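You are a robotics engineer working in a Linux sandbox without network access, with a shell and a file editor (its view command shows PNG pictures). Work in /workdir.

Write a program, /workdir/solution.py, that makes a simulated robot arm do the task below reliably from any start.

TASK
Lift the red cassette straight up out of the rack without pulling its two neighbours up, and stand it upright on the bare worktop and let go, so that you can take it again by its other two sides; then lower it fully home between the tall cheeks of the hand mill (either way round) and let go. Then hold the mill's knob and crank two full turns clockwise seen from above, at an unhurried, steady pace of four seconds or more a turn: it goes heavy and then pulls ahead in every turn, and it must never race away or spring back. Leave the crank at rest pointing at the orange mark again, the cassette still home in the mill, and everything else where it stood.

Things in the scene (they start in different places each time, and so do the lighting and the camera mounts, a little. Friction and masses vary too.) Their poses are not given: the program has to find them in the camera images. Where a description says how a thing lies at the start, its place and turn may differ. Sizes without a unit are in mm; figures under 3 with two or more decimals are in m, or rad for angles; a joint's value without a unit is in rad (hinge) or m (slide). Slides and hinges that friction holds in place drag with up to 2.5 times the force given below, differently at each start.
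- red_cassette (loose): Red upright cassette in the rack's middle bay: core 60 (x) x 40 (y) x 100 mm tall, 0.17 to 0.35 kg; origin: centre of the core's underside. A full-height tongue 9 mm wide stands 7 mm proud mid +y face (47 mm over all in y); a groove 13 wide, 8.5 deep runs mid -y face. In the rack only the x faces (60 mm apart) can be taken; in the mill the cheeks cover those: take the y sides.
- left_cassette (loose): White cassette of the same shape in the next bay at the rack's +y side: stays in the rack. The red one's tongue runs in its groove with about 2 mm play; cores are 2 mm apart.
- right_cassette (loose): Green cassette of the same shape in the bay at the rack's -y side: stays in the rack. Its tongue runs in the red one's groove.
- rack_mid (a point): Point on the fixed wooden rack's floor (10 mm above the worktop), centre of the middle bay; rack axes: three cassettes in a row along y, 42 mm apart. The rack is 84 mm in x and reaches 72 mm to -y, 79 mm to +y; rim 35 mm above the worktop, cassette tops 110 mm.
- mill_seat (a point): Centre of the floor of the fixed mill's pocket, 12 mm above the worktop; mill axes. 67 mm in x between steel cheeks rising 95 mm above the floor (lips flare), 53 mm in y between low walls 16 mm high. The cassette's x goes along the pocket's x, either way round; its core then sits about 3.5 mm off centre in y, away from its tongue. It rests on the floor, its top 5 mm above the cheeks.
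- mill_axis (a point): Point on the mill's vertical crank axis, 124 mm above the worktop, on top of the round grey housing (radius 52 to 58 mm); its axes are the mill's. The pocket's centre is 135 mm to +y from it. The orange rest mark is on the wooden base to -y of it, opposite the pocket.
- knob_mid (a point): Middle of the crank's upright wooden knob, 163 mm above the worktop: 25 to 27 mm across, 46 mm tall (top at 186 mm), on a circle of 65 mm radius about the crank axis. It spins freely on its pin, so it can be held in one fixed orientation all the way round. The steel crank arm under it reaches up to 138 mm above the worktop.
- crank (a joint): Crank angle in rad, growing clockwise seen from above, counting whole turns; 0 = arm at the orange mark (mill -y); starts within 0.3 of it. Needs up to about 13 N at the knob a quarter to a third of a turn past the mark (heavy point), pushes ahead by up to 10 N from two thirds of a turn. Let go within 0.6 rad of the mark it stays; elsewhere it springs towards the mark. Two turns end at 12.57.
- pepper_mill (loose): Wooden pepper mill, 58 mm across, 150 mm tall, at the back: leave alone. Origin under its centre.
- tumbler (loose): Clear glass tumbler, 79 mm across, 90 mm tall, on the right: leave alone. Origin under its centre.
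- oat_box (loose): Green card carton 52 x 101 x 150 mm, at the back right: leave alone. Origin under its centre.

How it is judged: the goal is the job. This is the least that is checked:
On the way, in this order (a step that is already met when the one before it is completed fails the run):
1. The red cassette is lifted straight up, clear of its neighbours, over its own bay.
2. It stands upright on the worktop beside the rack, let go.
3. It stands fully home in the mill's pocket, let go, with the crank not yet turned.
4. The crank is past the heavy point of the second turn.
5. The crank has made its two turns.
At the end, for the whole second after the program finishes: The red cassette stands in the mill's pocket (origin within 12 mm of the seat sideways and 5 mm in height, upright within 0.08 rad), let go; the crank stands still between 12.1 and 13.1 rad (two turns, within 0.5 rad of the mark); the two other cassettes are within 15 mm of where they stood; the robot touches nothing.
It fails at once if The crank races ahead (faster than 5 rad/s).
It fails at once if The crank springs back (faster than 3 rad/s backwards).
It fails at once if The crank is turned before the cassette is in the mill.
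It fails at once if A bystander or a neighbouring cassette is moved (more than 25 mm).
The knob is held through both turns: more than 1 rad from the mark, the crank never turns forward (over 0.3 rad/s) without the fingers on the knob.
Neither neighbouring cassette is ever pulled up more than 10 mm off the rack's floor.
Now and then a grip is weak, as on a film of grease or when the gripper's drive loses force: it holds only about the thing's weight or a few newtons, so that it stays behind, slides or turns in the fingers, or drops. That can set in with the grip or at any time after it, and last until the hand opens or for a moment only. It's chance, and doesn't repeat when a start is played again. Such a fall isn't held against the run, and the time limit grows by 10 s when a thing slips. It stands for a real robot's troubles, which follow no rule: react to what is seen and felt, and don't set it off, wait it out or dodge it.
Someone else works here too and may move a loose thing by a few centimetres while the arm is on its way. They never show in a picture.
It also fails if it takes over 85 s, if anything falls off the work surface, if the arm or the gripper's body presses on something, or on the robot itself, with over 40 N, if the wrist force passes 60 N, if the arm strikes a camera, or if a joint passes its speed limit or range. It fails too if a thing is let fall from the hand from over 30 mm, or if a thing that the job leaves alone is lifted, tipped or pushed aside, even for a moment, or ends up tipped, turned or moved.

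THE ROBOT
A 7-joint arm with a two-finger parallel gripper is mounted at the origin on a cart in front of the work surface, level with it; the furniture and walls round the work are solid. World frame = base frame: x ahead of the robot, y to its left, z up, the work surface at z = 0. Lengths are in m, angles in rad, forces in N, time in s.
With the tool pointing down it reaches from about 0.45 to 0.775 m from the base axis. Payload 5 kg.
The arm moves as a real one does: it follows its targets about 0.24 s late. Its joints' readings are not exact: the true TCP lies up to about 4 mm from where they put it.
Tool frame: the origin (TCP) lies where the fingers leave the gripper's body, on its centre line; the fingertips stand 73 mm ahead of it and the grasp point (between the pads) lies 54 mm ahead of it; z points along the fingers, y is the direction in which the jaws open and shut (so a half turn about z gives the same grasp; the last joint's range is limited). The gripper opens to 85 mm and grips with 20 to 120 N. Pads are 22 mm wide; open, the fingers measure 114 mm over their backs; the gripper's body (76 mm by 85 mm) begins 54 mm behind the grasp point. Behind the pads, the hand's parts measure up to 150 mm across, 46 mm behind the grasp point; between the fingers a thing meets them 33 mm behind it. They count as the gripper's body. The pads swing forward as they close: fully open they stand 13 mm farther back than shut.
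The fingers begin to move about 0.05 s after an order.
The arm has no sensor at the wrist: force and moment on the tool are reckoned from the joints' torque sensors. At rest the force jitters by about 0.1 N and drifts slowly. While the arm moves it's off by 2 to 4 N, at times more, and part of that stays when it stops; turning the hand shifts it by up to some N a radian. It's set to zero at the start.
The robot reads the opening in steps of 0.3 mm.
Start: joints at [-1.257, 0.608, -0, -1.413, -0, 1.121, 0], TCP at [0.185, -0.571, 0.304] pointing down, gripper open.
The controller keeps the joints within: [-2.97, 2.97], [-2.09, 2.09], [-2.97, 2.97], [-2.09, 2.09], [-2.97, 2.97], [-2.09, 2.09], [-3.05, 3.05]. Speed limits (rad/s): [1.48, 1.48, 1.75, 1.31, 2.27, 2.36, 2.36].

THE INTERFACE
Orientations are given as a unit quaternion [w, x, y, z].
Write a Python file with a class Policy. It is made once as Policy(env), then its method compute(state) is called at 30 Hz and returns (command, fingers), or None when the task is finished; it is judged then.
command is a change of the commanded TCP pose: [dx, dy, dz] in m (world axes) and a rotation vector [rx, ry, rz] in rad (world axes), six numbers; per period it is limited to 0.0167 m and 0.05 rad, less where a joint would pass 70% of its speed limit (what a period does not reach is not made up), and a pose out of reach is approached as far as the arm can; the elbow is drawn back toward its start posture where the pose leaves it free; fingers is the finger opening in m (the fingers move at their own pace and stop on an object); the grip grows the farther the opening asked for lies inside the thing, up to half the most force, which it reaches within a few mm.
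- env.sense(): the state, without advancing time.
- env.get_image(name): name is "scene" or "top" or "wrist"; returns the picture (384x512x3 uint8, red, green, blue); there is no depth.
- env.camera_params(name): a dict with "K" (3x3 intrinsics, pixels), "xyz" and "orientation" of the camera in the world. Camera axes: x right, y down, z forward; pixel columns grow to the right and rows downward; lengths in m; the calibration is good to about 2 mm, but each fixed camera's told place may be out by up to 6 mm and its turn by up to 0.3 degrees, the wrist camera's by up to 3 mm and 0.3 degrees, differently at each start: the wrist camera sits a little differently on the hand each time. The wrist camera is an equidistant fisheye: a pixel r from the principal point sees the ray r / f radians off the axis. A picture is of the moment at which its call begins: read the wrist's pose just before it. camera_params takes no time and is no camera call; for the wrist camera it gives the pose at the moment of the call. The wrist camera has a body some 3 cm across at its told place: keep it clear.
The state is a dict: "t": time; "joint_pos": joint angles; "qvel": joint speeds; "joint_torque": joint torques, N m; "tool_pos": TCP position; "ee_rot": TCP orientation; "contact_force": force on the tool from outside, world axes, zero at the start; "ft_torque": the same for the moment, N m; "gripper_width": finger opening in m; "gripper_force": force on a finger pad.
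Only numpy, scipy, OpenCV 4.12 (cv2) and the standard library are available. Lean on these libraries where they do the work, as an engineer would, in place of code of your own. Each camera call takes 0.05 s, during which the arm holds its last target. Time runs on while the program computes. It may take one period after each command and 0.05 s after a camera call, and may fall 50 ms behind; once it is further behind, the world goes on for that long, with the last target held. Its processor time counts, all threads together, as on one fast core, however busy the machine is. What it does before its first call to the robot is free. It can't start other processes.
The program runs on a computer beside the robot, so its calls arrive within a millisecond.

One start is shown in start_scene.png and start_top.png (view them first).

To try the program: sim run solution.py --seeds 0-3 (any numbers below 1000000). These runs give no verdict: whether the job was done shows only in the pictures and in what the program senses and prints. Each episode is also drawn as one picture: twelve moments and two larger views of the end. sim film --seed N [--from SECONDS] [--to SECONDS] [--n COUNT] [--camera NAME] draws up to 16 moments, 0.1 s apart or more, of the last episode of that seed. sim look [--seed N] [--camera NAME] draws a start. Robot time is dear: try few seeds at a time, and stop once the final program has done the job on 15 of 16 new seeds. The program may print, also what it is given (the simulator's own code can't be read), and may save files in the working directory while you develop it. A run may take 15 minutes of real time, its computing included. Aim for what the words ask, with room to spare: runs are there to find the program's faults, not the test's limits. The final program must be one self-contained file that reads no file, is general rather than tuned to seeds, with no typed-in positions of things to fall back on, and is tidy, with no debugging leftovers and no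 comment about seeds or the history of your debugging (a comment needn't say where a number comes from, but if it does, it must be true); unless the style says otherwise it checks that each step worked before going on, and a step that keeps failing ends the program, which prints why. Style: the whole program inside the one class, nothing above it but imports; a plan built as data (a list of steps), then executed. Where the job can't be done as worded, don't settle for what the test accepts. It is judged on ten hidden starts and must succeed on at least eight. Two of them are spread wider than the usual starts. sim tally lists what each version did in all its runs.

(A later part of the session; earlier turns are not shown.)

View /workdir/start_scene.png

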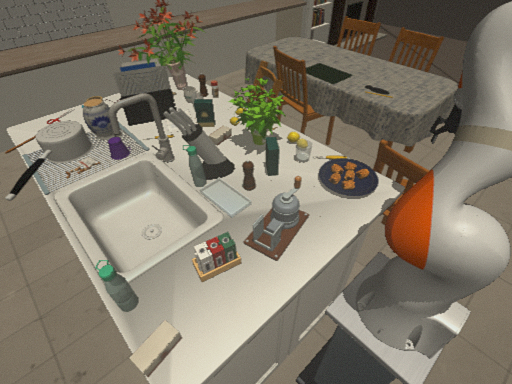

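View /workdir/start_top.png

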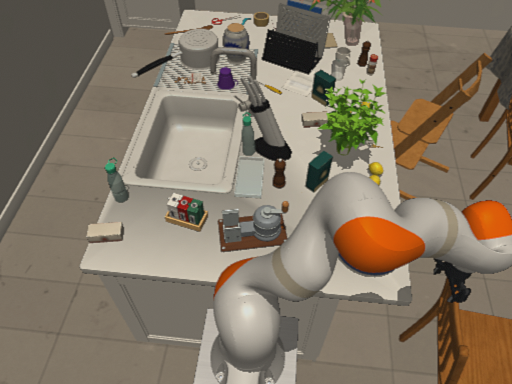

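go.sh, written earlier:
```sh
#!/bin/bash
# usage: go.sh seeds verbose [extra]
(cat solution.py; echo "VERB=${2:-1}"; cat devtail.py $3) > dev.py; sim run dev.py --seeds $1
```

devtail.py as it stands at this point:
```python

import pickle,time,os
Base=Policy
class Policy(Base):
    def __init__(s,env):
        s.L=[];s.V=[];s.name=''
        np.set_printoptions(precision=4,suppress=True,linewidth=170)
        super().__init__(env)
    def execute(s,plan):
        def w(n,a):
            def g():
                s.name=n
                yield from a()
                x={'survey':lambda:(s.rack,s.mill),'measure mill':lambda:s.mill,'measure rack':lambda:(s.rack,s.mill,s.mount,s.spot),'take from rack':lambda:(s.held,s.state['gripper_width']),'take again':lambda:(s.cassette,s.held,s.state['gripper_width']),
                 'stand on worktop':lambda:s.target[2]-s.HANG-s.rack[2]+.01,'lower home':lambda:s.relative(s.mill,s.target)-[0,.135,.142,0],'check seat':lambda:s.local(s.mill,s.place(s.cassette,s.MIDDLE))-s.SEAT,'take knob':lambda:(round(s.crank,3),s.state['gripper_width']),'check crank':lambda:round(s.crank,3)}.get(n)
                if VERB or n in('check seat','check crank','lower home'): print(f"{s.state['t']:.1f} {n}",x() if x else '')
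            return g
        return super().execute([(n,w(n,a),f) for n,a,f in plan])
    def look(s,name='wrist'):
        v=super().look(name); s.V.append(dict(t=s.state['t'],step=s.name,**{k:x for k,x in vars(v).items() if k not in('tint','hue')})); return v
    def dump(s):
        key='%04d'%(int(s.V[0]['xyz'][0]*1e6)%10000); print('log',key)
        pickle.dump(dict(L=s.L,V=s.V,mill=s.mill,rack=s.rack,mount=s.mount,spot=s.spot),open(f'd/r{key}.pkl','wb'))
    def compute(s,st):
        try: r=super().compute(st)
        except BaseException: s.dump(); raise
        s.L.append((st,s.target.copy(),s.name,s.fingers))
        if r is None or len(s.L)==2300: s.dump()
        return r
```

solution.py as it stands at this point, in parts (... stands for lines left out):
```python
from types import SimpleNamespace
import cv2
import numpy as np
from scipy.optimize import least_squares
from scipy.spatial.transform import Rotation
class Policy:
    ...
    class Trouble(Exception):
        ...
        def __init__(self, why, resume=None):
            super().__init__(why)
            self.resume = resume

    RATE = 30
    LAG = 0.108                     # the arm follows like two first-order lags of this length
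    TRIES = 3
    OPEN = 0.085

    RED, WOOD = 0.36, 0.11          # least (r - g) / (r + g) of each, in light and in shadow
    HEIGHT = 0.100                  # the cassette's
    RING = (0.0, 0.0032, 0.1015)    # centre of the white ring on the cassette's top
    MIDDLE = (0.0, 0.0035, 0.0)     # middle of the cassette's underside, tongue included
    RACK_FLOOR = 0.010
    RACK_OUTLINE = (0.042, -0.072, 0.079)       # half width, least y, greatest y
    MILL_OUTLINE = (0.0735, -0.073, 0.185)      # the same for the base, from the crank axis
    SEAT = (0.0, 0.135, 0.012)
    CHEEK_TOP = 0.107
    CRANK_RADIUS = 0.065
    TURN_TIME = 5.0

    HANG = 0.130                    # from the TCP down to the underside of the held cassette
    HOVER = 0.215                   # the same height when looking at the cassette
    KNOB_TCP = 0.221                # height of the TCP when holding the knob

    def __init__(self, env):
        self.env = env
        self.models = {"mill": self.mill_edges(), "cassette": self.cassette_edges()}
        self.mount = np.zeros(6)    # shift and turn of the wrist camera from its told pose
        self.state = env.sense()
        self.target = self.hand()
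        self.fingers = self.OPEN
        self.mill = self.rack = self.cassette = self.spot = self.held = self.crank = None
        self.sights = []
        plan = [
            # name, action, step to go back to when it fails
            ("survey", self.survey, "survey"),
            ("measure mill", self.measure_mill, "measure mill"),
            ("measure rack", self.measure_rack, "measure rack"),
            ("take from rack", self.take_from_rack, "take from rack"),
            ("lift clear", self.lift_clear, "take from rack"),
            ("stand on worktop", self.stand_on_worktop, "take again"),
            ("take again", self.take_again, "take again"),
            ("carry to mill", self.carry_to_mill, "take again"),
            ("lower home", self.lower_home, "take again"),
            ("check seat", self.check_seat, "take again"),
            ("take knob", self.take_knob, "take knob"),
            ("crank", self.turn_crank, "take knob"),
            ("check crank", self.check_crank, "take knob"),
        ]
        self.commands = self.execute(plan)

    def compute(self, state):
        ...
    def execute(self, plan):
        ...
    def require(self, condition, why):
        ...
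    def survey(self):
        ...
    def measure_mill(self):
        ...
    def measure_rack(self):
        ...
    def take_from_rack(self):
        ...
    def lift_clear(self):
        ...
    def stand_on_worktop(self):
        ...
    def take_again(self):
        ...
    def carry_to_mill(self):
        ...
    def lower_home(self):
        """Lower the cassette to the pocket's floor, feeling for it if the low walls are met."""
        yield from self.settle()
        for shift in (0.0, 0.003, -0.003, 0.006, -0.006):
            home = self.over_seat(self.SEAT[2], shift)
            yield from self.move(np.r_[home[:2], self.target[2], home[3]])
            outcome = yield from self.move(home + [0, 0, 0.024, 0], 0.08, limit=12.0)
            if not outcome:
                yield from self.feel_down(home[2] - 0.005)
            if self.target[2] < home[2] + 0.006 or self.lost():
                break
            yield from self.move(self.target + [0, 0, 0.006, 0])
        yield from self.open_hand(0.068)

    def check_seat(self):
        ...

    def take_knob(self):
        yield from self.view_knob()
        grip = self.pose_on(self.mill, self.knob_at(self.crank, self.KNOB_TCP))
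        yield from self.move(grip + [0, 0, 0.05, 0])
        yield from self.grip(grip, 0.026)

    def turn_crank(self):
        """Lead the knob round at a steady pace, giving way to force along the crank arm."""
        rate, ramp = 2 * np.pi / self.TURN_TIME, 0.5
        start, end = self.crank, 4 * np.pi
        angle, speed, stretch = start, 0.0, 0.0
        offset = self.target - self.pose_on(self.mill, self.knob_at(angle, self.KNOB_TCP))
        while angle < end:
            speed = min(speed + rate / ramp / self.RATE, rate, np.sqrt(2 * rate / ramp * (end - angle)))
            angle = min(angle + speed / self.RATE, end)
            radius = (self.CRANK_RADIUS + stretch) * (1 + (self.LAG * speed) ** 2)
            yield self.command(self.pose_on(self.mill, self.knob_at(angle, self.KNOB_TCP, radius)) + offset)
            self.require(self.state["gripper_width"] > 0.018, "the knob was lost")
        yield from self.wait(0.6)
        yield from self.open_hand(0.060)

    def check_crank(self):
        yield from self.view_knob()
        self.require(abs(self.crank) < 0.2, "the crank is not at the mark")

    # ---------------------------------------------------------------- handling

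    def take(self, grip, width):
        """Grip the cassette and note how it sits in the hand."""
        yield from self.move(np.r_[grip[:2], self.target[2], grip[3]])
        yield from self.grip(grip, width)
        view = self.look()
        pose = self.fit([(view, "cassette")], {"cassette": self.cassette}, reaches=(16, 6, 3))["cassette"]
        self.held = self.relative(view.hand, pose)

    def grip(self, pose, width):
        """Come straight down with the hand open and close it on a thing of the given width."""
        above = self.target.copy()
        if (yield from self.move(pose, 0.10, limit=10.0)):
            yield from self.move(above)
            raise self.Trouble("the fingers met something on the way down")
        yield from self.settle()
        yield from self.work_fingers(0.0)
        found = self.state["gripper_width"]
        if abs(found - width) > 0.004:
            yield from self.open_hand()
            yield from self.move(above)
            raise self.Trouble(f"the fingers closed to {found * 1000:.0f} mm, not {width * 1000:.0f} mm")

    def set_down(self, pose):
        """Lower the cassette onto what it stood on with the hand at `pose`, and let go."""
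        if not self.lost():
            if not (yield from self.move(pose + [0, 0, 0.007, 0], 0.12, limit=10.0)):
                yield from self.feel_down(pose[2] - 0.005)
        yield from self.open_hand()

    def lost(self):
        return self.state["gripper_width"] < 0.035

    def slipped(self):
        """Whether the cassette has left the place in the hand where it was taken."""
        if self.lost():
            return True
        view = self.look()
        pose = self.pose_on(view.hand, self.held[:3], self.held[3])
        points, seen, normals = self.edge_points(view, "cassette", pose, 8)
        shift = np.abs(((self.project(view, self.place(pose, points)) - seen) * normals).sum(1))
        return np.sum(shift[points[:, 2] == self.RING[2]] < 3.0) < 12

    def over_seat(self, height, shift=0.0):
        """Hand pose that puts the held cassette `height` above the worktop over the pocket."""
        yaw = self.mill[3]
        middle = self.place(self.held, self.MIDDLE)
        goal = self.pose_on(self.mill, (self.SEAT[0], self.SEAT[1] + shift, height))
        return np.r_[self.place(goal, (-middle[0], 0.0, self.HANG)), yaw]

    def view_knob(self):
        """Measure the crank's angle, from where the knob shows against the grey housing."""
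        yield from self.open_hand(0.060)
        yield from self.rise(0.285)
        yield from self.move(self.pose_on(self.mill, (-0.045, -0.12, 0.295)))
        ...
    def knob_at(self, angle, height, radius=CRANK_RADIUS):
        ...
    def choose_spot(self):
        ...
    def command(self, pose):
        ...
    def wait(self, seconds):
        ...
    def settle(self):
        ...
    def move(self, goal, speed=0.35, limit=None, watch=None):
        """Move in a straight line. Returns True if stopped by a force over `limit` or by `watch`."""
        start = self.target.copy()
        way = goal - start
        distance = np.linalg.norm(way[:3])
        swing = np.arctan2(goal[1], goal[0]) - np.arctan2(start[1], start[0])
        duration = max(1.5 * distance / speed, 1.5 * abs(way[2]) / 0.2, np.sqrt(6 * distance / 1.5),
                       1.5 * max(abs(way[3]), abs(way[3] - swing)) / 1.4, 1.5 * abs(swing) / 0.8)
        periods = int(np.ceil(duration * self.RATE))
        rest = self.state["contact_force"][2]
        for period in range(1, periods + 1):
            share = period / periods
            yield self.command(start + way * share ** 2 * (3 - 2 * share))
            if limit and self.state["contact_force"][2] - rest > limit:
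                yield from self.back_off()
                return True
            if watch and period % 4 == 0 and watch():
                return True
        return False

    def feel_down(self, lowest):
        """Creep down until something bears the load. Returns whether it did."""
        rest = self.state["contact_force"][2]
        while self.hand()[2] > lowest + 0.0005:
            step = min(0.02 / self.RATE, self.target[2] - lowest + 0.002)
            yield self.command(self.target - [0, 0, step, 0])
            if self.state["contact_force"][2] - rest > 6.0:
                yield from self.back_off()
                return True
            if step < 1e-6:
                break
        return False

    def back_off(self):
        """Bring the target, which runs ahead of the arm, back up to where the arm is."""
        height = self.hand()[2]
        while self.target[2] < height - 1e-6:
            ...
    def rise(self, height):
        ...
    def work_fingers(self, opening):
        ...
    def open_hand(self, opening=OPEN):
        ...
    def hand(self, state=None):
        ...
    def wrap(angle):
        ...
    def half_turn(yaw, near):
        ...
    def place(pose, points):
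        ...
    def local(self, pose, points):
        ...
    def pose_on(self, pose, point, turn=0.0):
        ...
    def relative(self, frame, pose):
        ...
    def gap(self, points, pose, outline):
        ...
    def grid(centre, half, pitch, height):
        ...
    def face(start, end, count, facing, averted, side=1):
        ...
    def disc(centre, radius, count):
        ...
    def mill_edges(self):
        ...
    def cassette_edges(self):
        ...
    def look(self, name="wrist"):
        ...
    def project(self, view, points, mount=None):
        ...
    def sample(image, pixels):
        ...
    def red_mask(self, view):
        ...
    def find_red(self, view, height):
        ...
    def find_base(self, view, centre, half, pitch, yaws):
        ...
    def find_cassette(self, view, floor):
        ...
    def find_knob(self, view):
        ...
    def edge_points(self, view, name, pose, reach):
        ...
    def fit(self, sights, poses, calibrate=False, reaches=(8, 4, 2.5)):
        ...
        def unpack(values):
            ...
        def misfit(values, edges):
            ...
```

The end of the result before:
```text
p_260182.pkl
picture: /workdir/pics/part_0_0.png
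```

```bash
cd /workdir; cat > x1.py <<'E'
P2=Policy
class Policy(P2):
    def set_down(s,pose):
        yield from s.move(pose+[0,0,.012,0],.12)
        yield from s.settle()
        r=s.state['contact_force'][2];n=0
        for i in range(300):
            f=s.state['contact_force'][2]-r
            if f>1.5 or n: print(round(s.state['t'],2),'tgt %.2f hand %.2f F %.1f'%((s.target[2]-pose[2])*1e3,(s.hand()[2]-pose[2])*1e3,f),s.state['gripper_force'])
            if f>5 or n:n+=1
            if n>12:break
            yield s.command(s.target-[0,0,0 if n else .004/30,0])
        yield from s.open_hand()
        s.dump(); raise SystemExit
E
./go.sh 0 1 x1.py
```

```text
seed 0: stopped at 15.83 s: the program stopped with an error, or used up its computing time (15.83 s)
  peaks (forces smoothed over 0.04 s; joint_speed as a share of its limit): {'wrist_N': 20.89, 'joint_speed': 0.5}
  printed:
    0.0 survey (array([0.5499, 0.3401, 0.01  , 0.    ]), array([ 0.5332, -0.1216,  0.    , -0.4   ]))
    5.1 measure mill [ 0.5395 -0.1262 -0.0003 -0.3929]
    9.3 measure rack (array([0.5535, 0.3481, 0.0065, 0.154 ]), array([ 0.5407, -0.126 , -0.001 , -0.3925]), array([-0.0023, -0.0021, -0.0001, -0.0034,  0.0026,  0.001 ]), array([0.4785, 0.1631]))
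    11.7 take from rack (array([ 0.0006, -0.0004, -0.1293,  1.5681]), 0.059501)
    15.03 tgt 3.73 hand 4.54 F 3.9 68.80482316017151
    15.07 tgt 3.60 hand 4.50 F 7.2 69.26780104637146
    15.1 tgt 3.60 hand 4.47 F 10.1 69.62596535682678
    15.13 tgt 3.60 hand 4.44 F 12.8 69.9950909614563
    15.17 tgt 3.60 hand 4.41 F 15.0 70.28589963912964
    15.2 tgt 3.60 hand 4.39 F 17.2 70.49042701721191
    15.23 tgt 3.60 hand 4.38 F 18.6 70.65588355064392
    15.27 tgt 3.60 hand 4.36 F 19.7 70.7872223854065
    15.3 tgt 3.60 hand 4.35 F 20.6 70.89348793029785
    15.33 tgt 3.60 hand 4.34 F 21.4 70.97697257995605
    15.37 tgt 3.60 hand 4.33 F 21.7 71.04320168495178
    15.4 tgt 3.60 hand 4.34 F 22.2 71.09622716903687
    15.43 tgt 3.60 hand 4.33 F 22.6 71.13718628883362
    15.47 tgt 3.60 hand 4.33 F 22.8 71.1687433719635
    log 5185
    log 5185
seed 0 drawn, picture: /workdir/pics/film_5_0.png
1 run
```

```bash
cd /workdir; cat > show.py <<'E'
import pickle,sys,cv2,numpy as np
D=pickle.load(open(f'd/r{sys.argv[1]}.pkl','rb'));a,b=float(sys.argv[2]),float(sys.argv[3])
V=[v for v in D['V'] if a<=v['t']<=b]; V=[V[i] for i in np.unique(np.linspace(0,len(V)-1,12).round().astype(int))]
o=[]
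for v in V:
    im=v['image'][...,::-1].copy(); cv2.putText(im,f"{v['t']:.2f} {v['step']} z{v['hand'][2]:.3f}",(5,20),0,.6,(0,255,255),2);o.append(im)
while len(o)%4:o.append(o[0]*0)
cv2.imwrite('m.png',np.vstack([np.hstack(o[i:i+4]) for i in range(0,len(o),4)]))
if len(sys.argv)>4:
  for s,t,n,f in [l for l in D['L'] if a<=l[0]['t']<=b][::int(sys.argv[4])]: print(f"{s['t']:.2f} {n[:10]}",(s['tool_pos']*1e3).round(1),s['contact_force'].round(1),round(s['gripper_width']*1e3,1),round(s['gripper_force'],1))
E
python3 show.py 5185 9 15 2
```

View /workdir/m.png

```text
9.00 measure ra [551.5 346.3 221.2] [-0.8 -0.4  0.2] 84.9 0.0
9.07 measure ra [551.5 346.4 220.8] [-1.  -1.2 -0.1] 84.9 0.0
9.13 measure ra [551.5 346.4 220.6] [-0.5  0.5 -0.3] 84.9 0.0
9.20 measure ra [551.6 346.4 220.4] [ 0.3 -0.3  0.5] 84.9 0.0
9.27 take from  [551.6 346.5 220.3] [-0.2  0.3  1.3] 84.9 0.0
9.38 take from  [551.6 346.5 220.2] [ 0.8  0.6 -0.1] 84.9 0.0
9.45 take from  [551.7 346.6 220.3] [-0.2  0.  -0.2] 84.9 0.0
9.52 take from  [552.1 347.  220.6] [ 0.7 -0.4 -1. ] 84.9 0.0
9.58 take from  [552.6 347.3 220.8] [-0.5 -0.2  0. ] 84.9 0.0
9.65 take from  [552.9 347.6 221.1] [-0.5 -1.2 -0.1] 84.9 0.0
9.77 take from  [553.2 347.9 221.3] [-0.5 -1.3 -0.2] 84.9 0.0
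9.83 take from  [553.3 348.  221.4] [ 0.4 -1.2  0.2] 84.9 0.0
9.90 take from  [553.4 348.1 221.2] [-0.2 -1.2  0.9] 84.9 0.0
9.97 take from  [553.5 348.1 220.5] [-0.7 -2.   0.7] 84.9 0.0
10.03 take from  [553.5 348.2 219.1] [-1.2  0.7 -0.7] 84.9 0.0
10.10 take from  [553.5 348.2 216.9] [0.8 1.  2. ] 84.9 0.0
10.17 take from  [553.5 348.2 213.9] [ 0.8  0.3 -0.9] 84.9 0.0
10.23 take from  [553.5 348.2 210.1] [ 0.4 -0.3  0.1] 84.9 0.0
10.30 take from  [553.6 348.2 205.7] [0.8 0.3 0.7] 84.9 0.0
10.37 take from  [553.6 348.2 200.6] [-0.5  0.3  0.3] 84.9 0.0
10.43 take from  [553.6 348.2 195.1] [ 0.4 -0.1 -1.3] 84.9 0.0
10.50 take from  [553.6 348.2 189.2] [-0.5 -0.   0.1] 84.9 0.0
10.57 take from  [553.6 348.2 183.1] [ 0.9 -0.5  0.2] 84.9 0.0
10.63 take from  [553.6 348.2 176.9] [ 1.  -1.  -0.6] 84.9 0.0
10.70 take from  [553.6 348.3 170.8] [0.3 0.6 1. ] 84.9 0.0
10.77 take from  [553.6 348.3 164.8] [-0.3  0.4 -0.6] 84.9 0.0
10.83 take from  [553.6 348.2 159.2] [ 0.1  0.7 -0. ] 84.9 0.0
10.90 take from  [553.6 348.2 154. ] [ 0.8  0.3 -1.6] 84.9 0.0
10.97 take from  [553.5 348.2 149.3] [ 1.2  0.2 -0.9] 84.9 0.0
11.03 take from  [553.5 348.2 145.5] [-0.2  0.3 -1.1] 84.9 0.0
11.10 take from  [553.5 348.2 142.4] [-0.6 -0.9 -1.4] 84.9 0.0
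11.17 take from  [553.5 348.2 140.3] [-0.6 -0.2 -1.8] 84.9 0.0
11.23 take from  [553.5 348.2 138.9] [-0.5  0.  -1.2] 84.9 0.0
11.30 take from  [553.5 348.2 138. ] [-1.3  0.  -0.9] 84.9 0.0
11.37 take from  [553.5 348.2 137.4] [-1.4 -0.  -0.8] 84.9 0.0
11.43 take from  [553.5 348.2 137.1] [-0.3  0.6 -1.3] 83.7 0.0
11.50 take from  [553.5 348.2 136.8] [-0.6  0.4 -1.2] 75.0 0.0
11.57 take from  [553.5 348.2 136.7] [-0.2  0.7 -1.1] 65.8 0.0
11.63 take from  [553.6 348.3 136.9] [1.9 1.8 5.5] 59.5 65.8
11.70 take from  [553.6 348.3 136.9] [0.1 0.6 5.7] 59.5 65.9
11.82 lift clear [553.7 348.3 136.8] [0.2 0.5 6.6] 59.5 65.9
11.88 lift clear [553.6 348.3 136.9] [0.3 0.6 5.5] 59.5 66.0
12.00 lift clear [553.5 348.2 137. ] [-0.  -0.1 -4.3] 59.5 64.9
12.07 lift clear [553.4 348.1 137.5] [ 0.5 -0.1 -4.4] 59.8 29.4
12.18 lift clear [553.4 348.1 139.5] [-0.1  0.4 -4.5] 59.8 25.4
12.25 lift clear [553.4 348.1 141. ] [-0.8  1.2 -2.9] 59.8 24.3
12.37 lift clear [553.4 348.1 144.8] [-0.4  0.4 -2.4] 59.2 68.5
12.43 lift clear [553.4 348.2 146.9] [ 0.9  0.6 -4.2] 59.2 68.5
12.50 lift clear [553.4 348.2 148.5] [ 2.1  0.4 -3.1] 59.2 68.5
12.57 lift clear [553.4 348.2 149.5] [ 0.8  0.8 -3.5] 59.2 68.5
12.63 lift clear [553.4 348.2 150.2] [ 0.1  0.6 -3.6] 59.2 68.5
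12.70 lift clear [553.4 348.2 150.6] [ 0.5  0.6 -3.8] 59.2 68.5
12.77 lift clear [553.4 348.2 150.8] [ 0.7  1.1 -3.4] 59.2 68.5
12.83 lift clear [553.4 348.2 150.5] [ 1.   0.4 -3.1] 59.2 68.5
12.90 lift clear [553.4 348.2 150. ] [ 0.3 -0.2 -3.4] 59.2 68.5
12.97 lift clear [553.4 348.1 149.4] [ 0.5 -0.9 -2.9] 59.2 68.5
13.03 lift clear [553.4 348.1 149.1] [ 0.8 -0.5 -3.2] 59.2 68.5
13.10 lift clear [553.4 348.1 148.8] [ 1.   0.2 -3.2] 59.2 68.5
13.17 lift clear [553.4 348.1 148.5] [ 0.2  0.1 -3. ] 59.2 68.5
13.23 lift clear [553.4 348.1 148.2] [ 0.5 -0.3 -3.1] 59.2 68.5
13.30 lift clear [553.4 348.1 148. ] [-0.1 -1.2 -3.7] 59.2 68.5
13.37 lift clear [553.4 348.1 147.7] [-0.8 -0.7 -2.9] 59.2 68.5
13.43 lift clear [553.4 348.1 147.4] [-1.5  0.2 -3.1] 59.2 68.5
13.50 lift clear [553.4 348.1 147.2] [-1.4  0.5 -2.9] 59.2 68.5
13.57 lift clear [553.4 348.1 146.9] [-1.3  0.3 -3.2] 59.2 68.5
13.63 lift clear [553.4 348.2 146.6] [-0.5 -0.9 -3.6] 59.2 68.5
13.70 lift clear [553.4 348.1 146.4] [-0.3 -0.6 -3.5] 59.2 68.5
13.77 lift clear [553.4 348.1 146.1] [ 0.5 -0.2 -4. ] 59.2 68.5
13.83 lift clear [553.4 348.1 145.8] [ 0.  -0.2 -3.5] 59.2 68.5
13.90 lift clear [553.4 348.1 145.6] [-0.5  1.1 -2.8] 59.2 68.5
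13.97 lift clear [553.4 348.1 145.3] [-1.3  0.7 -2.7] 59.2 68.5
14.03 lift clear [553.4 348.1 145.1] [-0.5  1.2 -3.2] 59.2 68.5
14.10 lift clear [553.4 348.1 144.8] [-0.7  0.9 -2.8] 59.2 68.5
14.17 lift clear [553.4 348.1 144.5] [-0.4  0.8 -2.7] 59.2 68.5
14.23 lift clear [553.4 348.1 144.2] [-1.1  0.6 -2.6] 59.2 68.5
14.30 lift clear [553.4 348.1 144. ] [-0.8  0.5 -3. ] 59.2 68.5
14.37 lift clear [553.4 348.1 143.7] [-0.5  0.4 -3.1] 59.2 68.5
14.43 lift clear [553.4 348.1 143.4] [-0.1 -0.5 -3.2] 59.2 68.5
14.50 lift clear [553.4 348.1 143.2] [-0.2 -0.  -2.7] 59.2 68.5
14.57 lift clear [553.4 348.1 142.9] [-0.7 -0.7 -3.1] 59.2 68.5
14.63 lift clear [553.4 348.1 142.6] [-0.2 -0.7 -3.8] 59.2 68.5
14.70 lift clear [553.4 348.1 142.4] [-0.  -0.  -4.1] 59.2 68.5
14.77 lift clear [553.4 348.1 142.1] [ 0.1  0.3 -3.8] 59.2 68.5
14.83 lift clear [553.4 348.1 141.8] [ 0.1 -0.4 -3.5] 59.2 68.5
14.90 lift clear [553.4 348.1 141.6] [ 0.4 -0.4 -3.5] 59.2 68.5
14.97 lift clear [553.4 348.1 141.3] [ 0.2 -0.  -3.5] 59.2 68.5
```

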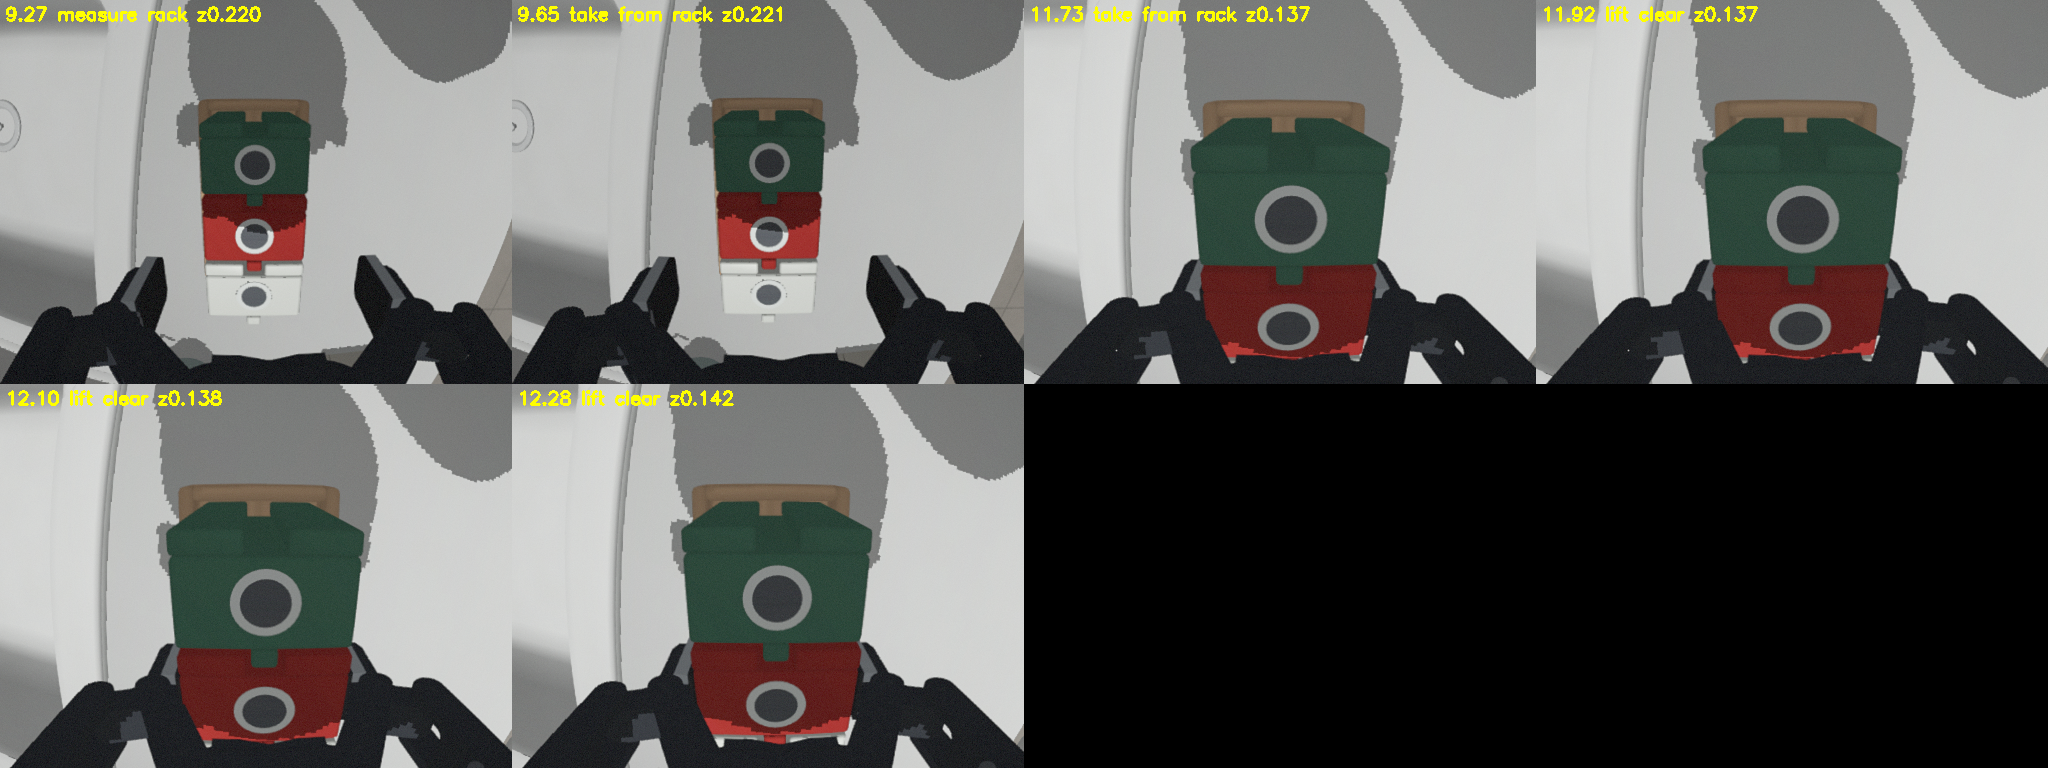

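```bash
cd /workdir; cat > ed.py <<'E'
import re
def sub(name,new,f='solution.py'):
    s=open(f).read()
    m=re.search(r'^    def %s\(.*?(?=^    (?:def |@|# ---)|\Z)'%name,s,re.S|re.M); assert m,name
    open(f,'w').write(s[:m.start()]+(new.strip('\n')+'\n\n' if new else '')+s[m.end():])
def rep(a,b,f='solution.py'):
    s=open(f).read(); assert s.count(a)==1,(s.count(a),a); open(f,'w').write(s.replace(a,b))
E
cat > e1.py <<'E'
from ed import *
sub('set_down','''
    def set_down(self, pose):
        """Lower the cassette onto what it stood on with the hand at `pose`, and let go."""
        yield from self.lower(pose, 0.007)
        yield from self.open_hand()

    def lower(self, pose, slow):
        """Lower the cassette until it stands, creeping from `slow` above `pose`, the hand's place then."""
        for _ in range(8):
            yield from self.settle()
            self.sag = self.measure_sag()
            if self.lost():
                return
            near = np.r_[pose[:2], min(pose[2] + self.sag + slow, self.target[2]), pose[3]]
            if not (yield from self.move(near, 0.12, limit=8.0, watch=self.slipped)):
                break
        yield from self.settle()
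        yield from self.feel_down(pose[2] - 0.005)
''')
sub('slipped','''
    def slipped(self):
        """Whether the cassette has moved in the hand since its sag was last noted."""
        return self.lost() or abs(self.measure_sag() - self.sag) > 0.0025

    def measure_sag(self):
        """How far the cassette has slid down between the pads, from where its ring is seen."""
        view = self.look()
        sags = np.arange(-0.008, self.MOST_SAG, 0.0005)
        pose = self.pose_on(view.hand, self.held[:3], self.held[3])
        circles = [np.c_[self.disc(self.RING, radius, 24)[:, :2], np.full(24, self.RING[2])]
                   for radius in (0.0098, 0.0128)]
        points = self.place(pose, np.vstack(circles)) - sags[:, None, None] * [0, 0, 1]
        red = self.sample(view.hue, self.project(view, points)) > self.RED
        scores = red[:, 24:].mean(1) - red[:, :24].mean(1)
        return sags[scores > scores.max() - 0.03].mean() if scores.max() > 0.3 else self.MOST_SAG
''')
sub('feel_down','''
    def feel_down(self, lowest):
        """Creep down until something bears the load, at most to `lowest`."""
        rest = self.state["contact_force"][2]
        while self.target[2] > lowest and not self.lost():
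            yield self.command(self.target - [0, 0, self.CREEP / self.RATE, 0])
            load = self.state["contact_force"][2] - rest
            if load > 4.0:
                yield from self.brake()
                return
            rest += 0.1 * load
''')
sub('back_off','''
    def brake(self):
        """Stop a descent: swing the target, which runs ahead, back past the arm and then onto it."""
        height = self.hand()[2]
        lead = max(height - self.target[2], 0.0)
        for goal in (height + min(1.6 * lead, 0.008), height + 0.0002):
            while abs(goal - self.target[2]) > 1e-6:
                yield self.command(self.target + [0, 0, np.clip(goal - self.target[2], -0.006, 0.006), 0])
''')
rep('''                yield from self.back_off()
                return True
            if watch and period % 4 == 0 and watch():
''','''                yield from self.brake()
                return True
            if watch and period % 4 == 0 and watch():
                yield from self.brake()
''')
rep('''            outcome = yield from self.move(home + [0, 0, 0.024, 0], 0.08, limit=12.0)
            if not outcome:
                yield from self.feel_down(home[2] - 0.005)
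            if self.target[2] < home[2] + 0.006 or self.lost():''','''            yield from self.lower(home, 0.022)
            if self.target[2] - self.measure_sag() < home[2] + 0.007 or self.lost():''')
rep('''        self.held = self.relative(view.hand, pose)
''','''        self.held, self.sag = self.relative(view.hand, pose), 0.0
''')
rep('''    KNOB_TCP =''','''    MOST_SAG = 0.040                # slid this far, the cassette hangs by the fingertips
    KNOB_TCP =''')
rep('''    OPEN = 0.085
''','''    OPEN = 0.085
    CREEP = 0.008                   # m/s; the arm is stiff, about 26 N a millimetre
''')
rep("        self.sights = []\n","        self.sights, self.sag = [], 0.0\n")
sub('turn_crank','''
    def turn_crank(self):
        """Lead the knob round at a steady pace; the circle gives way to force along the crank arm."""
        rate, ramp = 2 * np.pi / self.TURN_TIME, 0.5
        angle, speed, end = self.crank, 0.0, 4 * np.pi
        centre = self.mill + self.target - self.pose_on(self.mill, self.knob_at(angle, self.KNOB_TCP))
        while angle < end:
            speed = min(speed + rate / ramp / self.RATE, rate, np.sqrt(2 * rate / ramp * (end - angle)))
            angle = min(angle + speed / self.RATE, end)
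            outward = np.r_[(self.hand() - centre)[:2], 0.0] / self.CRANK_RADIUS
            force = self.state["contact_force"] - self.free_force
            centre[:3] += 0.00012 / self.RATE * (outward * (force @ outward) + [0, 0, 0.5 * force[2]])
            radius = self.CRANK_RADIUS * (1 + (self.LAG * speed) ** 2)
            yield self.command(self.pose_on(centre, self.knob_at(angle, self.KNOB_TCP, radius)))
            self.require(self.state["gripper_width"] > 0.018, "the knob was lost")
        yield from self.wait(0.6)
        yield from self.open_hand(0.060)
''')
rep('''        yield from self.work_fingers(0.0)
''','''        self.free_force = self.state["contact_force"]
        yield from self.work_fingers(0.0)
''')
rep("self.move(pose, 0.10, limit=10.0)","self.move(pose, 0.10, limit=8.0)")
rep("if r is None or len(s.L)==2300: s.dump()","""big=np.linalg.norm(st['contact_force'])>38 and not hasattr(s,'big')
        if big: s.big=1; print('BIG',st['t'],s.name,st['contact_force'])
        if r is None or len(s.L)==2200 or big: s.dump()""",'devtail.py')
E
python3 e1.py; ./go.sh 0
```

```text
seed 0: ran (69.62 s, 0.05 s of it while the program computed)
  peaks (forces smoothed over 0.04 s; joint_speed as a share of its limit): {'wrist_N': 18.56, 'joint_speed': 0.5}
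  printed:
    0.0 survey (array([0.5499, 0.3401, 0.01  , 0.    ]), array([ 0.5332, -0.1216,  0.    , -0.4   ]))
    5.1 measure mill [ 0.5395 -0.1262 -0.0003 -0.3929]
    9.3 measure rack (array([0.5535, 0.3481, 0.0065, 0.154 ]), array([ 0.5407, -0.126 , -0.001 , -0.3925]), array([-0.0023, -0.0021, -0.0001, -0.0034,  0.0026,  0.001 ]), array([0.4785, 0.1631]))
    11.7 take from rack (array([ 0.0006, -0.0004, -0.1293,  1.5681]), 0.059501)
    14.5 lift clear 
    20.4 stand on worktop 0.0007431074825035942
    BIG 25.3 take again [-11.9648  -3.4895  36.478 ]
    log 5185
    25.4 take again (array([ 0.478 ,  0.1627, -0.0048,  0.1538]), array([ 0.0011, -0.004 , -0.128 ,  0.0019]), 0.046046000000000004)
    29.5 carry to mill 
    35.4 lower home [-0.0011  0.     -0.0052  0.    ]
    36.6 check seat [-0.0004 -0.0001 -0.002 ]
    41.0 take knob (np.float64(-0.206), 0.024817)
    52.7 crank 
    54.3 s: 'check crank' failed: the crank is not at the mark
    58.0 s: 'take knob' failed: the fingers closed to 0 mm, not 26 mm
    63.1 s: 'take knob' failed: the fingers closed to 0 mm, not 26 mm
    Giving up: 'take knob' failed 3 times: the fingers closed to 0 mm, not 26 mm
    log 5185
seed 0 drawn, picture: /workdir/pics/film_6_0.png
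1 run
```

```bash
cd /workdir; python3 show.py 5185 24.6 25.9 1 | head -40; cat > pl.py <<'E'
import pickle,sys,numpy as np,cv2
np.set_printoptions(precision=1,suppress=True,linewidth=150)
D=pickle.load(open(f'd/r{sys.argv[1]}.pkl','rb'));m=D['mill'];c,s=np.cos(m[3]),np.sin(m[3]);R=np.array([[c,-s,0],[s,c,0],[0,0,1]])
L=D['L'];i=[k for k,l in enumerate(L) if l[2]=='crank'];F0=L[i[0]-22][0]['contact_force']
for k in range(i[0]-12,i[-1],int(sys.argv[2])):
    st=L[k][0];p=(st['tool_pos']-m[:3])@R;F=(st['contact_force']-F0)@R;a=np.arctan2(-p[0],-p[1]);r=p[:2]/np.hypot(*p[:2])
    print(f"{st['t']:.2f} a{np.degrees(a):6.0f} r{np.hypot(*p[:2])*1e3:6.1f} z{p[2]*1e3:6.1f} Fr{F[:2]@r:6.1f} Ft{F[0]*r[1]-F[1]*r[0]:6.1f} Fz{F[2]:6.1f} w{st['gripper_width']*1e3:5.1f} g{st['gripper_force']:5.1f}")
E
python3 pl.py 5185 6; python3 show.py 5185 35 70
```

View /workdir/m.png

```text
24.60 take again [477.5 166.3 136.1] [-6.3 -2.  -0.4] 84.9 0.0
24.63 take again [477.5 166.3 134.3] [-6.7 -2.3 -0.3] 84.9 0.0
24.67 take again [477.5 166.2 132.6] [-7.1 -2.1 -0.9] 84.9 0.0
24.70 take again [477.4 166.2 131.2] [-6.9 -2.2 -1.2] 84.9 0.0
24.73 take again [477.4 166.2 130. ] [-7.4 -2.8 -0.5] 84.9 0.0
24.77 take again [477.4 166.2 129. ] [-6.6 -2.1 -1.1] 84.9 0.0
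24.80 take again [477.4 166.2 128.2] [-6.1 -1.4 -0.2] 84.9 0.0
24.83 take again [477.4 166.2 127.6] [-5.7 -2.9 -0.7] 84.9 0.0
24.87 take again [477.4 166.2 127.1] [-6.3 -2.7 -0.8] 84.9 0.0
24.90 take again [477.4 166.2 126.7] [-6.8 -2.9 -0.4] 84.9 0.0
24.93 take again [477.4 166.2 126.3] [-6.1 -2.2 -0.8] 84.9 0.0
24.97 take again [477.4 166.2 126.1] [-5.9 -2.9 -0.6] 84.9 0.0
25.00 take again [477.4 166.2 125.9] [-5.4 -3.2 -0.8] 84.9 0.0
25.03 take again [477.4 166.2 125.7] [-5.3 -3.2 -1.1] 83.7 0.0
25.07 take again [477.4 166.2 125.6] [-5.6 -3.1 -0.9] 79.5 0.0
25.10 take again [477.4 166.2 125.5] [-5.9 -2.9 -0.9] 75.0 0.0
25.13 take again [477.4 166.2 125.4] [-5.4 -2.8 -1.1] 70.6 0.0
25.17 take again [477.4 166.2 125.4] [-5.5 -2.7 -1.1] 65.8 0.0
25.20 take again [477.4 166.2 125.3] [-5.9 -2.6 -1.3] 61.0 0.0
25.23 take again [477.4 166.2 125.3] [-5.9 -2.9 -1.3] 56.2 0.0
25.27 take again [477.4 166.2 125.3] [-5.8 -3.1 -1.3] 51.1 0.0
25.30 take again [477.4 166.2 125.3] [-12.   -3.5  36.5] 46.3 52.6
25.33 take again [477.5 166.2 125.4] [-7.3 -2.6  7.3] 46.0 60.1
25.37 take again [477.5 166.2 125.4] [-7.4 -2.2  9.6] 46.0 60.0
25.40 carry to m [477.5 166.2 125.4] [-7.2 -2.4  9.8] 46.0 60.0
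25.48 carry to m [477.5 166.2 125.4] [-7.4 -2.3 10.4] 46.0 60.0
25.52 carry to m [477.5 166.2 125.4] [-7.3 -2.3  9.7] 46.0 60.0
25.55 carry to m [477.5 166.2 125.5] [-6.7 -2.6  6.3] 46.0 60.1
25.58 carry to m [477.5 166.2 125.5] [-4.8 -2.7 -1.2] 46.0 61.2
25.67 carry to m [477.4 166.1 126.2] [-5.4 -2.5 -3.5] 46.0 61.7
25.70 carry to m [477.3 166.2 126.7] [-6.  -3.2 -2.6] 46.0 61.7
25.73 carry to m [477.3 166.1 127.3] [-5.8 -2.  -2.7] 46.0 61.7
25.77 carry to m [477.3 166.1 128.2] [-6.3 -2.5 -2.5] 46.0 61.7
25.85 carry to m [477.3 166.1 131.5] [-6.6 -2.8 -3.9] 46.0 61.7
25.88 carry to m [477.4 166.2 132.9] [-6.  -3.  -3.9] 46.0 61.7
40.63 a   -12 r  65.0 z 221.6 Fr   0.0 Ft  -1.3 Fz   1.3 w 66.7 g  0.0
40.83 a   -12 r  65.0 z 221.1 Fr  -0.2 Ft  -0.5 Fz   0.8 w 37.4 g  0.0
41.03 a   -12 r  64.1 z 221.4 Fr -12.5 Ft  -0.6 Fz  13.2 w 24.8 g 58.1
41.23 a   -12 r  64.1 z 221.4 Fr -12.0 Ft  -7.0 Fz   9.5 w 24.8 g 58.2
41.43 a    -8 r  64.0 z 221.5 Fr -12.5 Ft  -7.5 Fz   5.6 w 24.8 g 58.3
41.63 a     0 r  63.7 z 221.5 Fr -13.1 Ft  -6.9 Fz   3.3 w 24.5 g 58.5
41.83 a    13 r  63.5 z 221.6 Fr -11.0 Ft  -7.7 Fz   0.3 w 24.5 g 58.6
42.03 a    27 r  63.3 z 221.6 Fr  -7.7 Ft  -8.0 Fz  -1.3 w 24.5 g 58.7
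42.23 a    42 r  63.4 z 221.6 Fr  -6.1 Ft  -9.2 Fz   0.2 w 24.5 g 58.8
42.43 a    56 r  63.5 z 221.6 Fr  -6.0 Ft -12.6 Fz   2.2 w 24.5 g 59.0
42.63 a    71 r  63.7 z 221.6 Fr  -5.9 Ft -13.5 Fz   2.5 w 24.5 g 59.3
42.83 a    85 r  64.0 z 221.5 Fr  -7.8 Ft -15.8 Fz   5.1 w 24.5 g 59.6
43.03 a   100 r  64.3 z 221.5 Fr  -7.3 Ft -15.5 Fz   6.1 w 24.5 g 59.8
43.23 a   114 r  64.6 z 221.5 Fr  -8.9 Ft -14.2 Fz   6.5 w 24.5 g 59.9
43.43 a   128 r  64.9 z 221.4 Fr  -6.7 Ft -12.8 Fz   6.4 w 24.5 g 59.9
43.63 a   143 r  65.3 z 221.4 Fr  -6.0 Ft -10.8 Fz   5.7 w 24.5 g 59.7
43.83 a   157 r  65.6 z 221.4 Fr  -4.9 Ft  -8.5 Fz   3.9 w 24.5 g 59.5
44.03 a   171 r  66.0 z 221.5 Fr  -4.3 Ft  -5.6 Fz   2.4 w 24.5 g 59.3
44.23 a  -174 r  66.4 z 221.5 Fr  -2.4 Ft  -4.1 Fz   0.4 w 24.5 g 59.2
44.43 a  -160 r  66.7 z 221.5 Fr   1.7 Ft  -2.3 Fz  -2.2 w 24.5 g 59.1
44.63 a  -146 r  66.9 z 221.5 Fr   3.0 Ft   0.8 Fz  -3.3 w 24.5 g 59.0
44.83 a  -132 r  66.9 z 221.5 Fr   4.9 Ft   1.9 Fz  -3.3 w 24.5 g 59.0
45.03 a  -118 r  66.9 z 221.6 Fr   5.4 Ft   3.1 Fz  -2.2 w 24.5 g 59.1
45.23 a  -103 r  66.7 z 221.6 Fr   3.9 Ft   4.8 Fz  -0.4 w 24.5 g 59.3
45.43 a   -89 r  66.4 z 221.6 Fr   3.8 Ft   4.6 Fz   1.6 w 24.5 g 59.6
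45.63 a   -75 r  66.0 z 221.5 Fr   0.4 Ft   2.1 Fz   3.2 w 24.5 g 59.7
45.83 a   -61 r  65.5 z 221.6 Fr  -1.4 Ft  -1.4 Fz   4.2 w 24.5 g 59.7
46.03 a   -47 r  64.9 z 221.6 Fr  -0.7 Ft  -3.8 Fz   2.8 w 24.5 g 59.6
46.23 a   -33 r  64.4 z 221.6 Fr  -2.5 Ft  -5.5 Fz   0.6 w 24.5 g 59.4
46.43 a   -18 r  63.9 z 221.7 Fr  -1.9 Ft  -5.7 Fz  -2.5 w 24.5 g 59.2
46.63 a    -3 r  63.5 z 221.7 Fr  -1.1 Ft  -7.1 Fz  -2.6 w 24.5 g 59.1
46.83 a    11 r  63.1 z 221.7 Fr  -1.3 Ft  -8.4 Fz  -1.8 w 24.5 g 59.2
47.03 a    26 r  63.0 z 221.7 Fr  -0.1 Ft  -7.6 Fz  -1.0 w 24.5 g 59.4
47.23 a    41 r  63.0 z 221.6 Fr   1.1 Ft  -9.6 Fz   2.2 w 24.5 g 59.6
47.43 a    56 r  63.1 z 221.6 Fr   2.2 Ft -11.9 Fz   1.8 w 24.5 g 59.9
47.63 a    70 r  63.3 z 221.6 Fr   1.4 Ft -14.8 Fz   2.8 w 24.5 g 60.1
47.83 a    85 r  63.6 z 221.6 Fr  -0.6 Ft -14.3 Fz   5.5 w 24.5 g 60.2
48.03 a    99 r  64.0 z 221.5 Fr  -3.2 Ft -15.5 Fz   5.0 w 24.5 g 60.3
48.23 a   114 r  64.3 z 221.5 Fr  -3.6 Ft -15.5 Fz   3.9 w 24.5 g 60.2
48.43 a   128 r  64.7 z 221.5 Fr  -5.1 Ft -12.8 Fz   3.9 w 24.5 g 60.1
48.63 a   143 r  65.1 z 221.5 Fr  -3.8 Ft  -9.9 Fz   1.6 w 24.5 g 60.0
48.83 a   157 r  65.6 z 221.5 Fr  -2.9 Ft  -7.8 Fz   2.0 w 24.5 g 59.8
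49.03 a   172 r  66.0 z 221.5 Fr  -1.7 Ft  -5.7 Fz  -0.7 w 24.5 g 59.6
49.23 a  -174 r  66.4 z 221.5 Fr   0.2 Ft  -4.4 Fz  -1.3 w 24.5 g 59.5
49.43 a  -160 r  66.7 z 221.5 Fr   0.4 Ft  -2.9 Fz  -2.6 w 24.5 g 59.4
49.63 a  -146 r  66.9 z 221.5 Fr   2.7 Ft   1.1 Fz  -3.9 w 24.5 g 59.4
49.83 a  -132 r  67.0 z 221.5 Fr   3.6 Ft   2.6 Fz  -2.8 w 24.5 g 59.4
50.03 a  -118 r  66.9 z 221.5 Fr   4.3 Ft   2.8 Fz  -2.2 w 24.5 g 59.5
50.23 a  -103 r  66.8 z 221.6 Fr   2.1 Ft   3.2 Fz   1.0 w 24.5 g 59.7
50.43 a   -89 r  66.5 z 221.6 Fr   1.3 Ft   4.4 Fz   2.3 w 24.5 g 60.0
50.63 a   -75 r  66.1 z 221.5 Fr  -1.5 Ft   2.9 Fz   3.8 w 24.5 g 60.1
50.83 a   -61 r  65.6 z 221.6 Fr  -2.2 Ft  -0.1 Fz   2.5 w 24.5 g 60.1
51.03 a   -47 r  65.0 z 221.6 Fr  -2.3 Ft  -2.0 Fz   2.6 w 24.5 g 59.9
51.23 a   -33 r  64.4 z 221.7 Fr  -2.8 Ft  -5.9 Fz  -1.0 w 24.5 g 59.7
51.43 a   -19 r  63.9 z 221.7 Fr  -1.1 Ft  -5.7 Fz  -2.0 w 24.5 g 59.5
51.63 a    -8 r  63.5 z 221.7 Fr   0.9 Ft  -6.8 Fz  -2.5 w 24.5 g 59.5
51.83 a    -3 r  63.4 z 221.7 Fr   0.0 Ft  -7.4 Fz  -1.6 w 24.5 g 59.6
52.03 a    -2 r  63.4 z 221.7 Fr   0.5 Ft  -6.3 Fz  -1.4 w 24.5 g 59.6
52.23 a    -1 r  63.4 z 221.7 Fr   0.1 Ft  -6.4 Fz  -2.5 w 24.5 g 59.7
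52.43 a    -1 r  63.5 z 221.5 Fr   2.3 Ft  -0.6 Fz  -1.0 w 45.4 g  0.0
```

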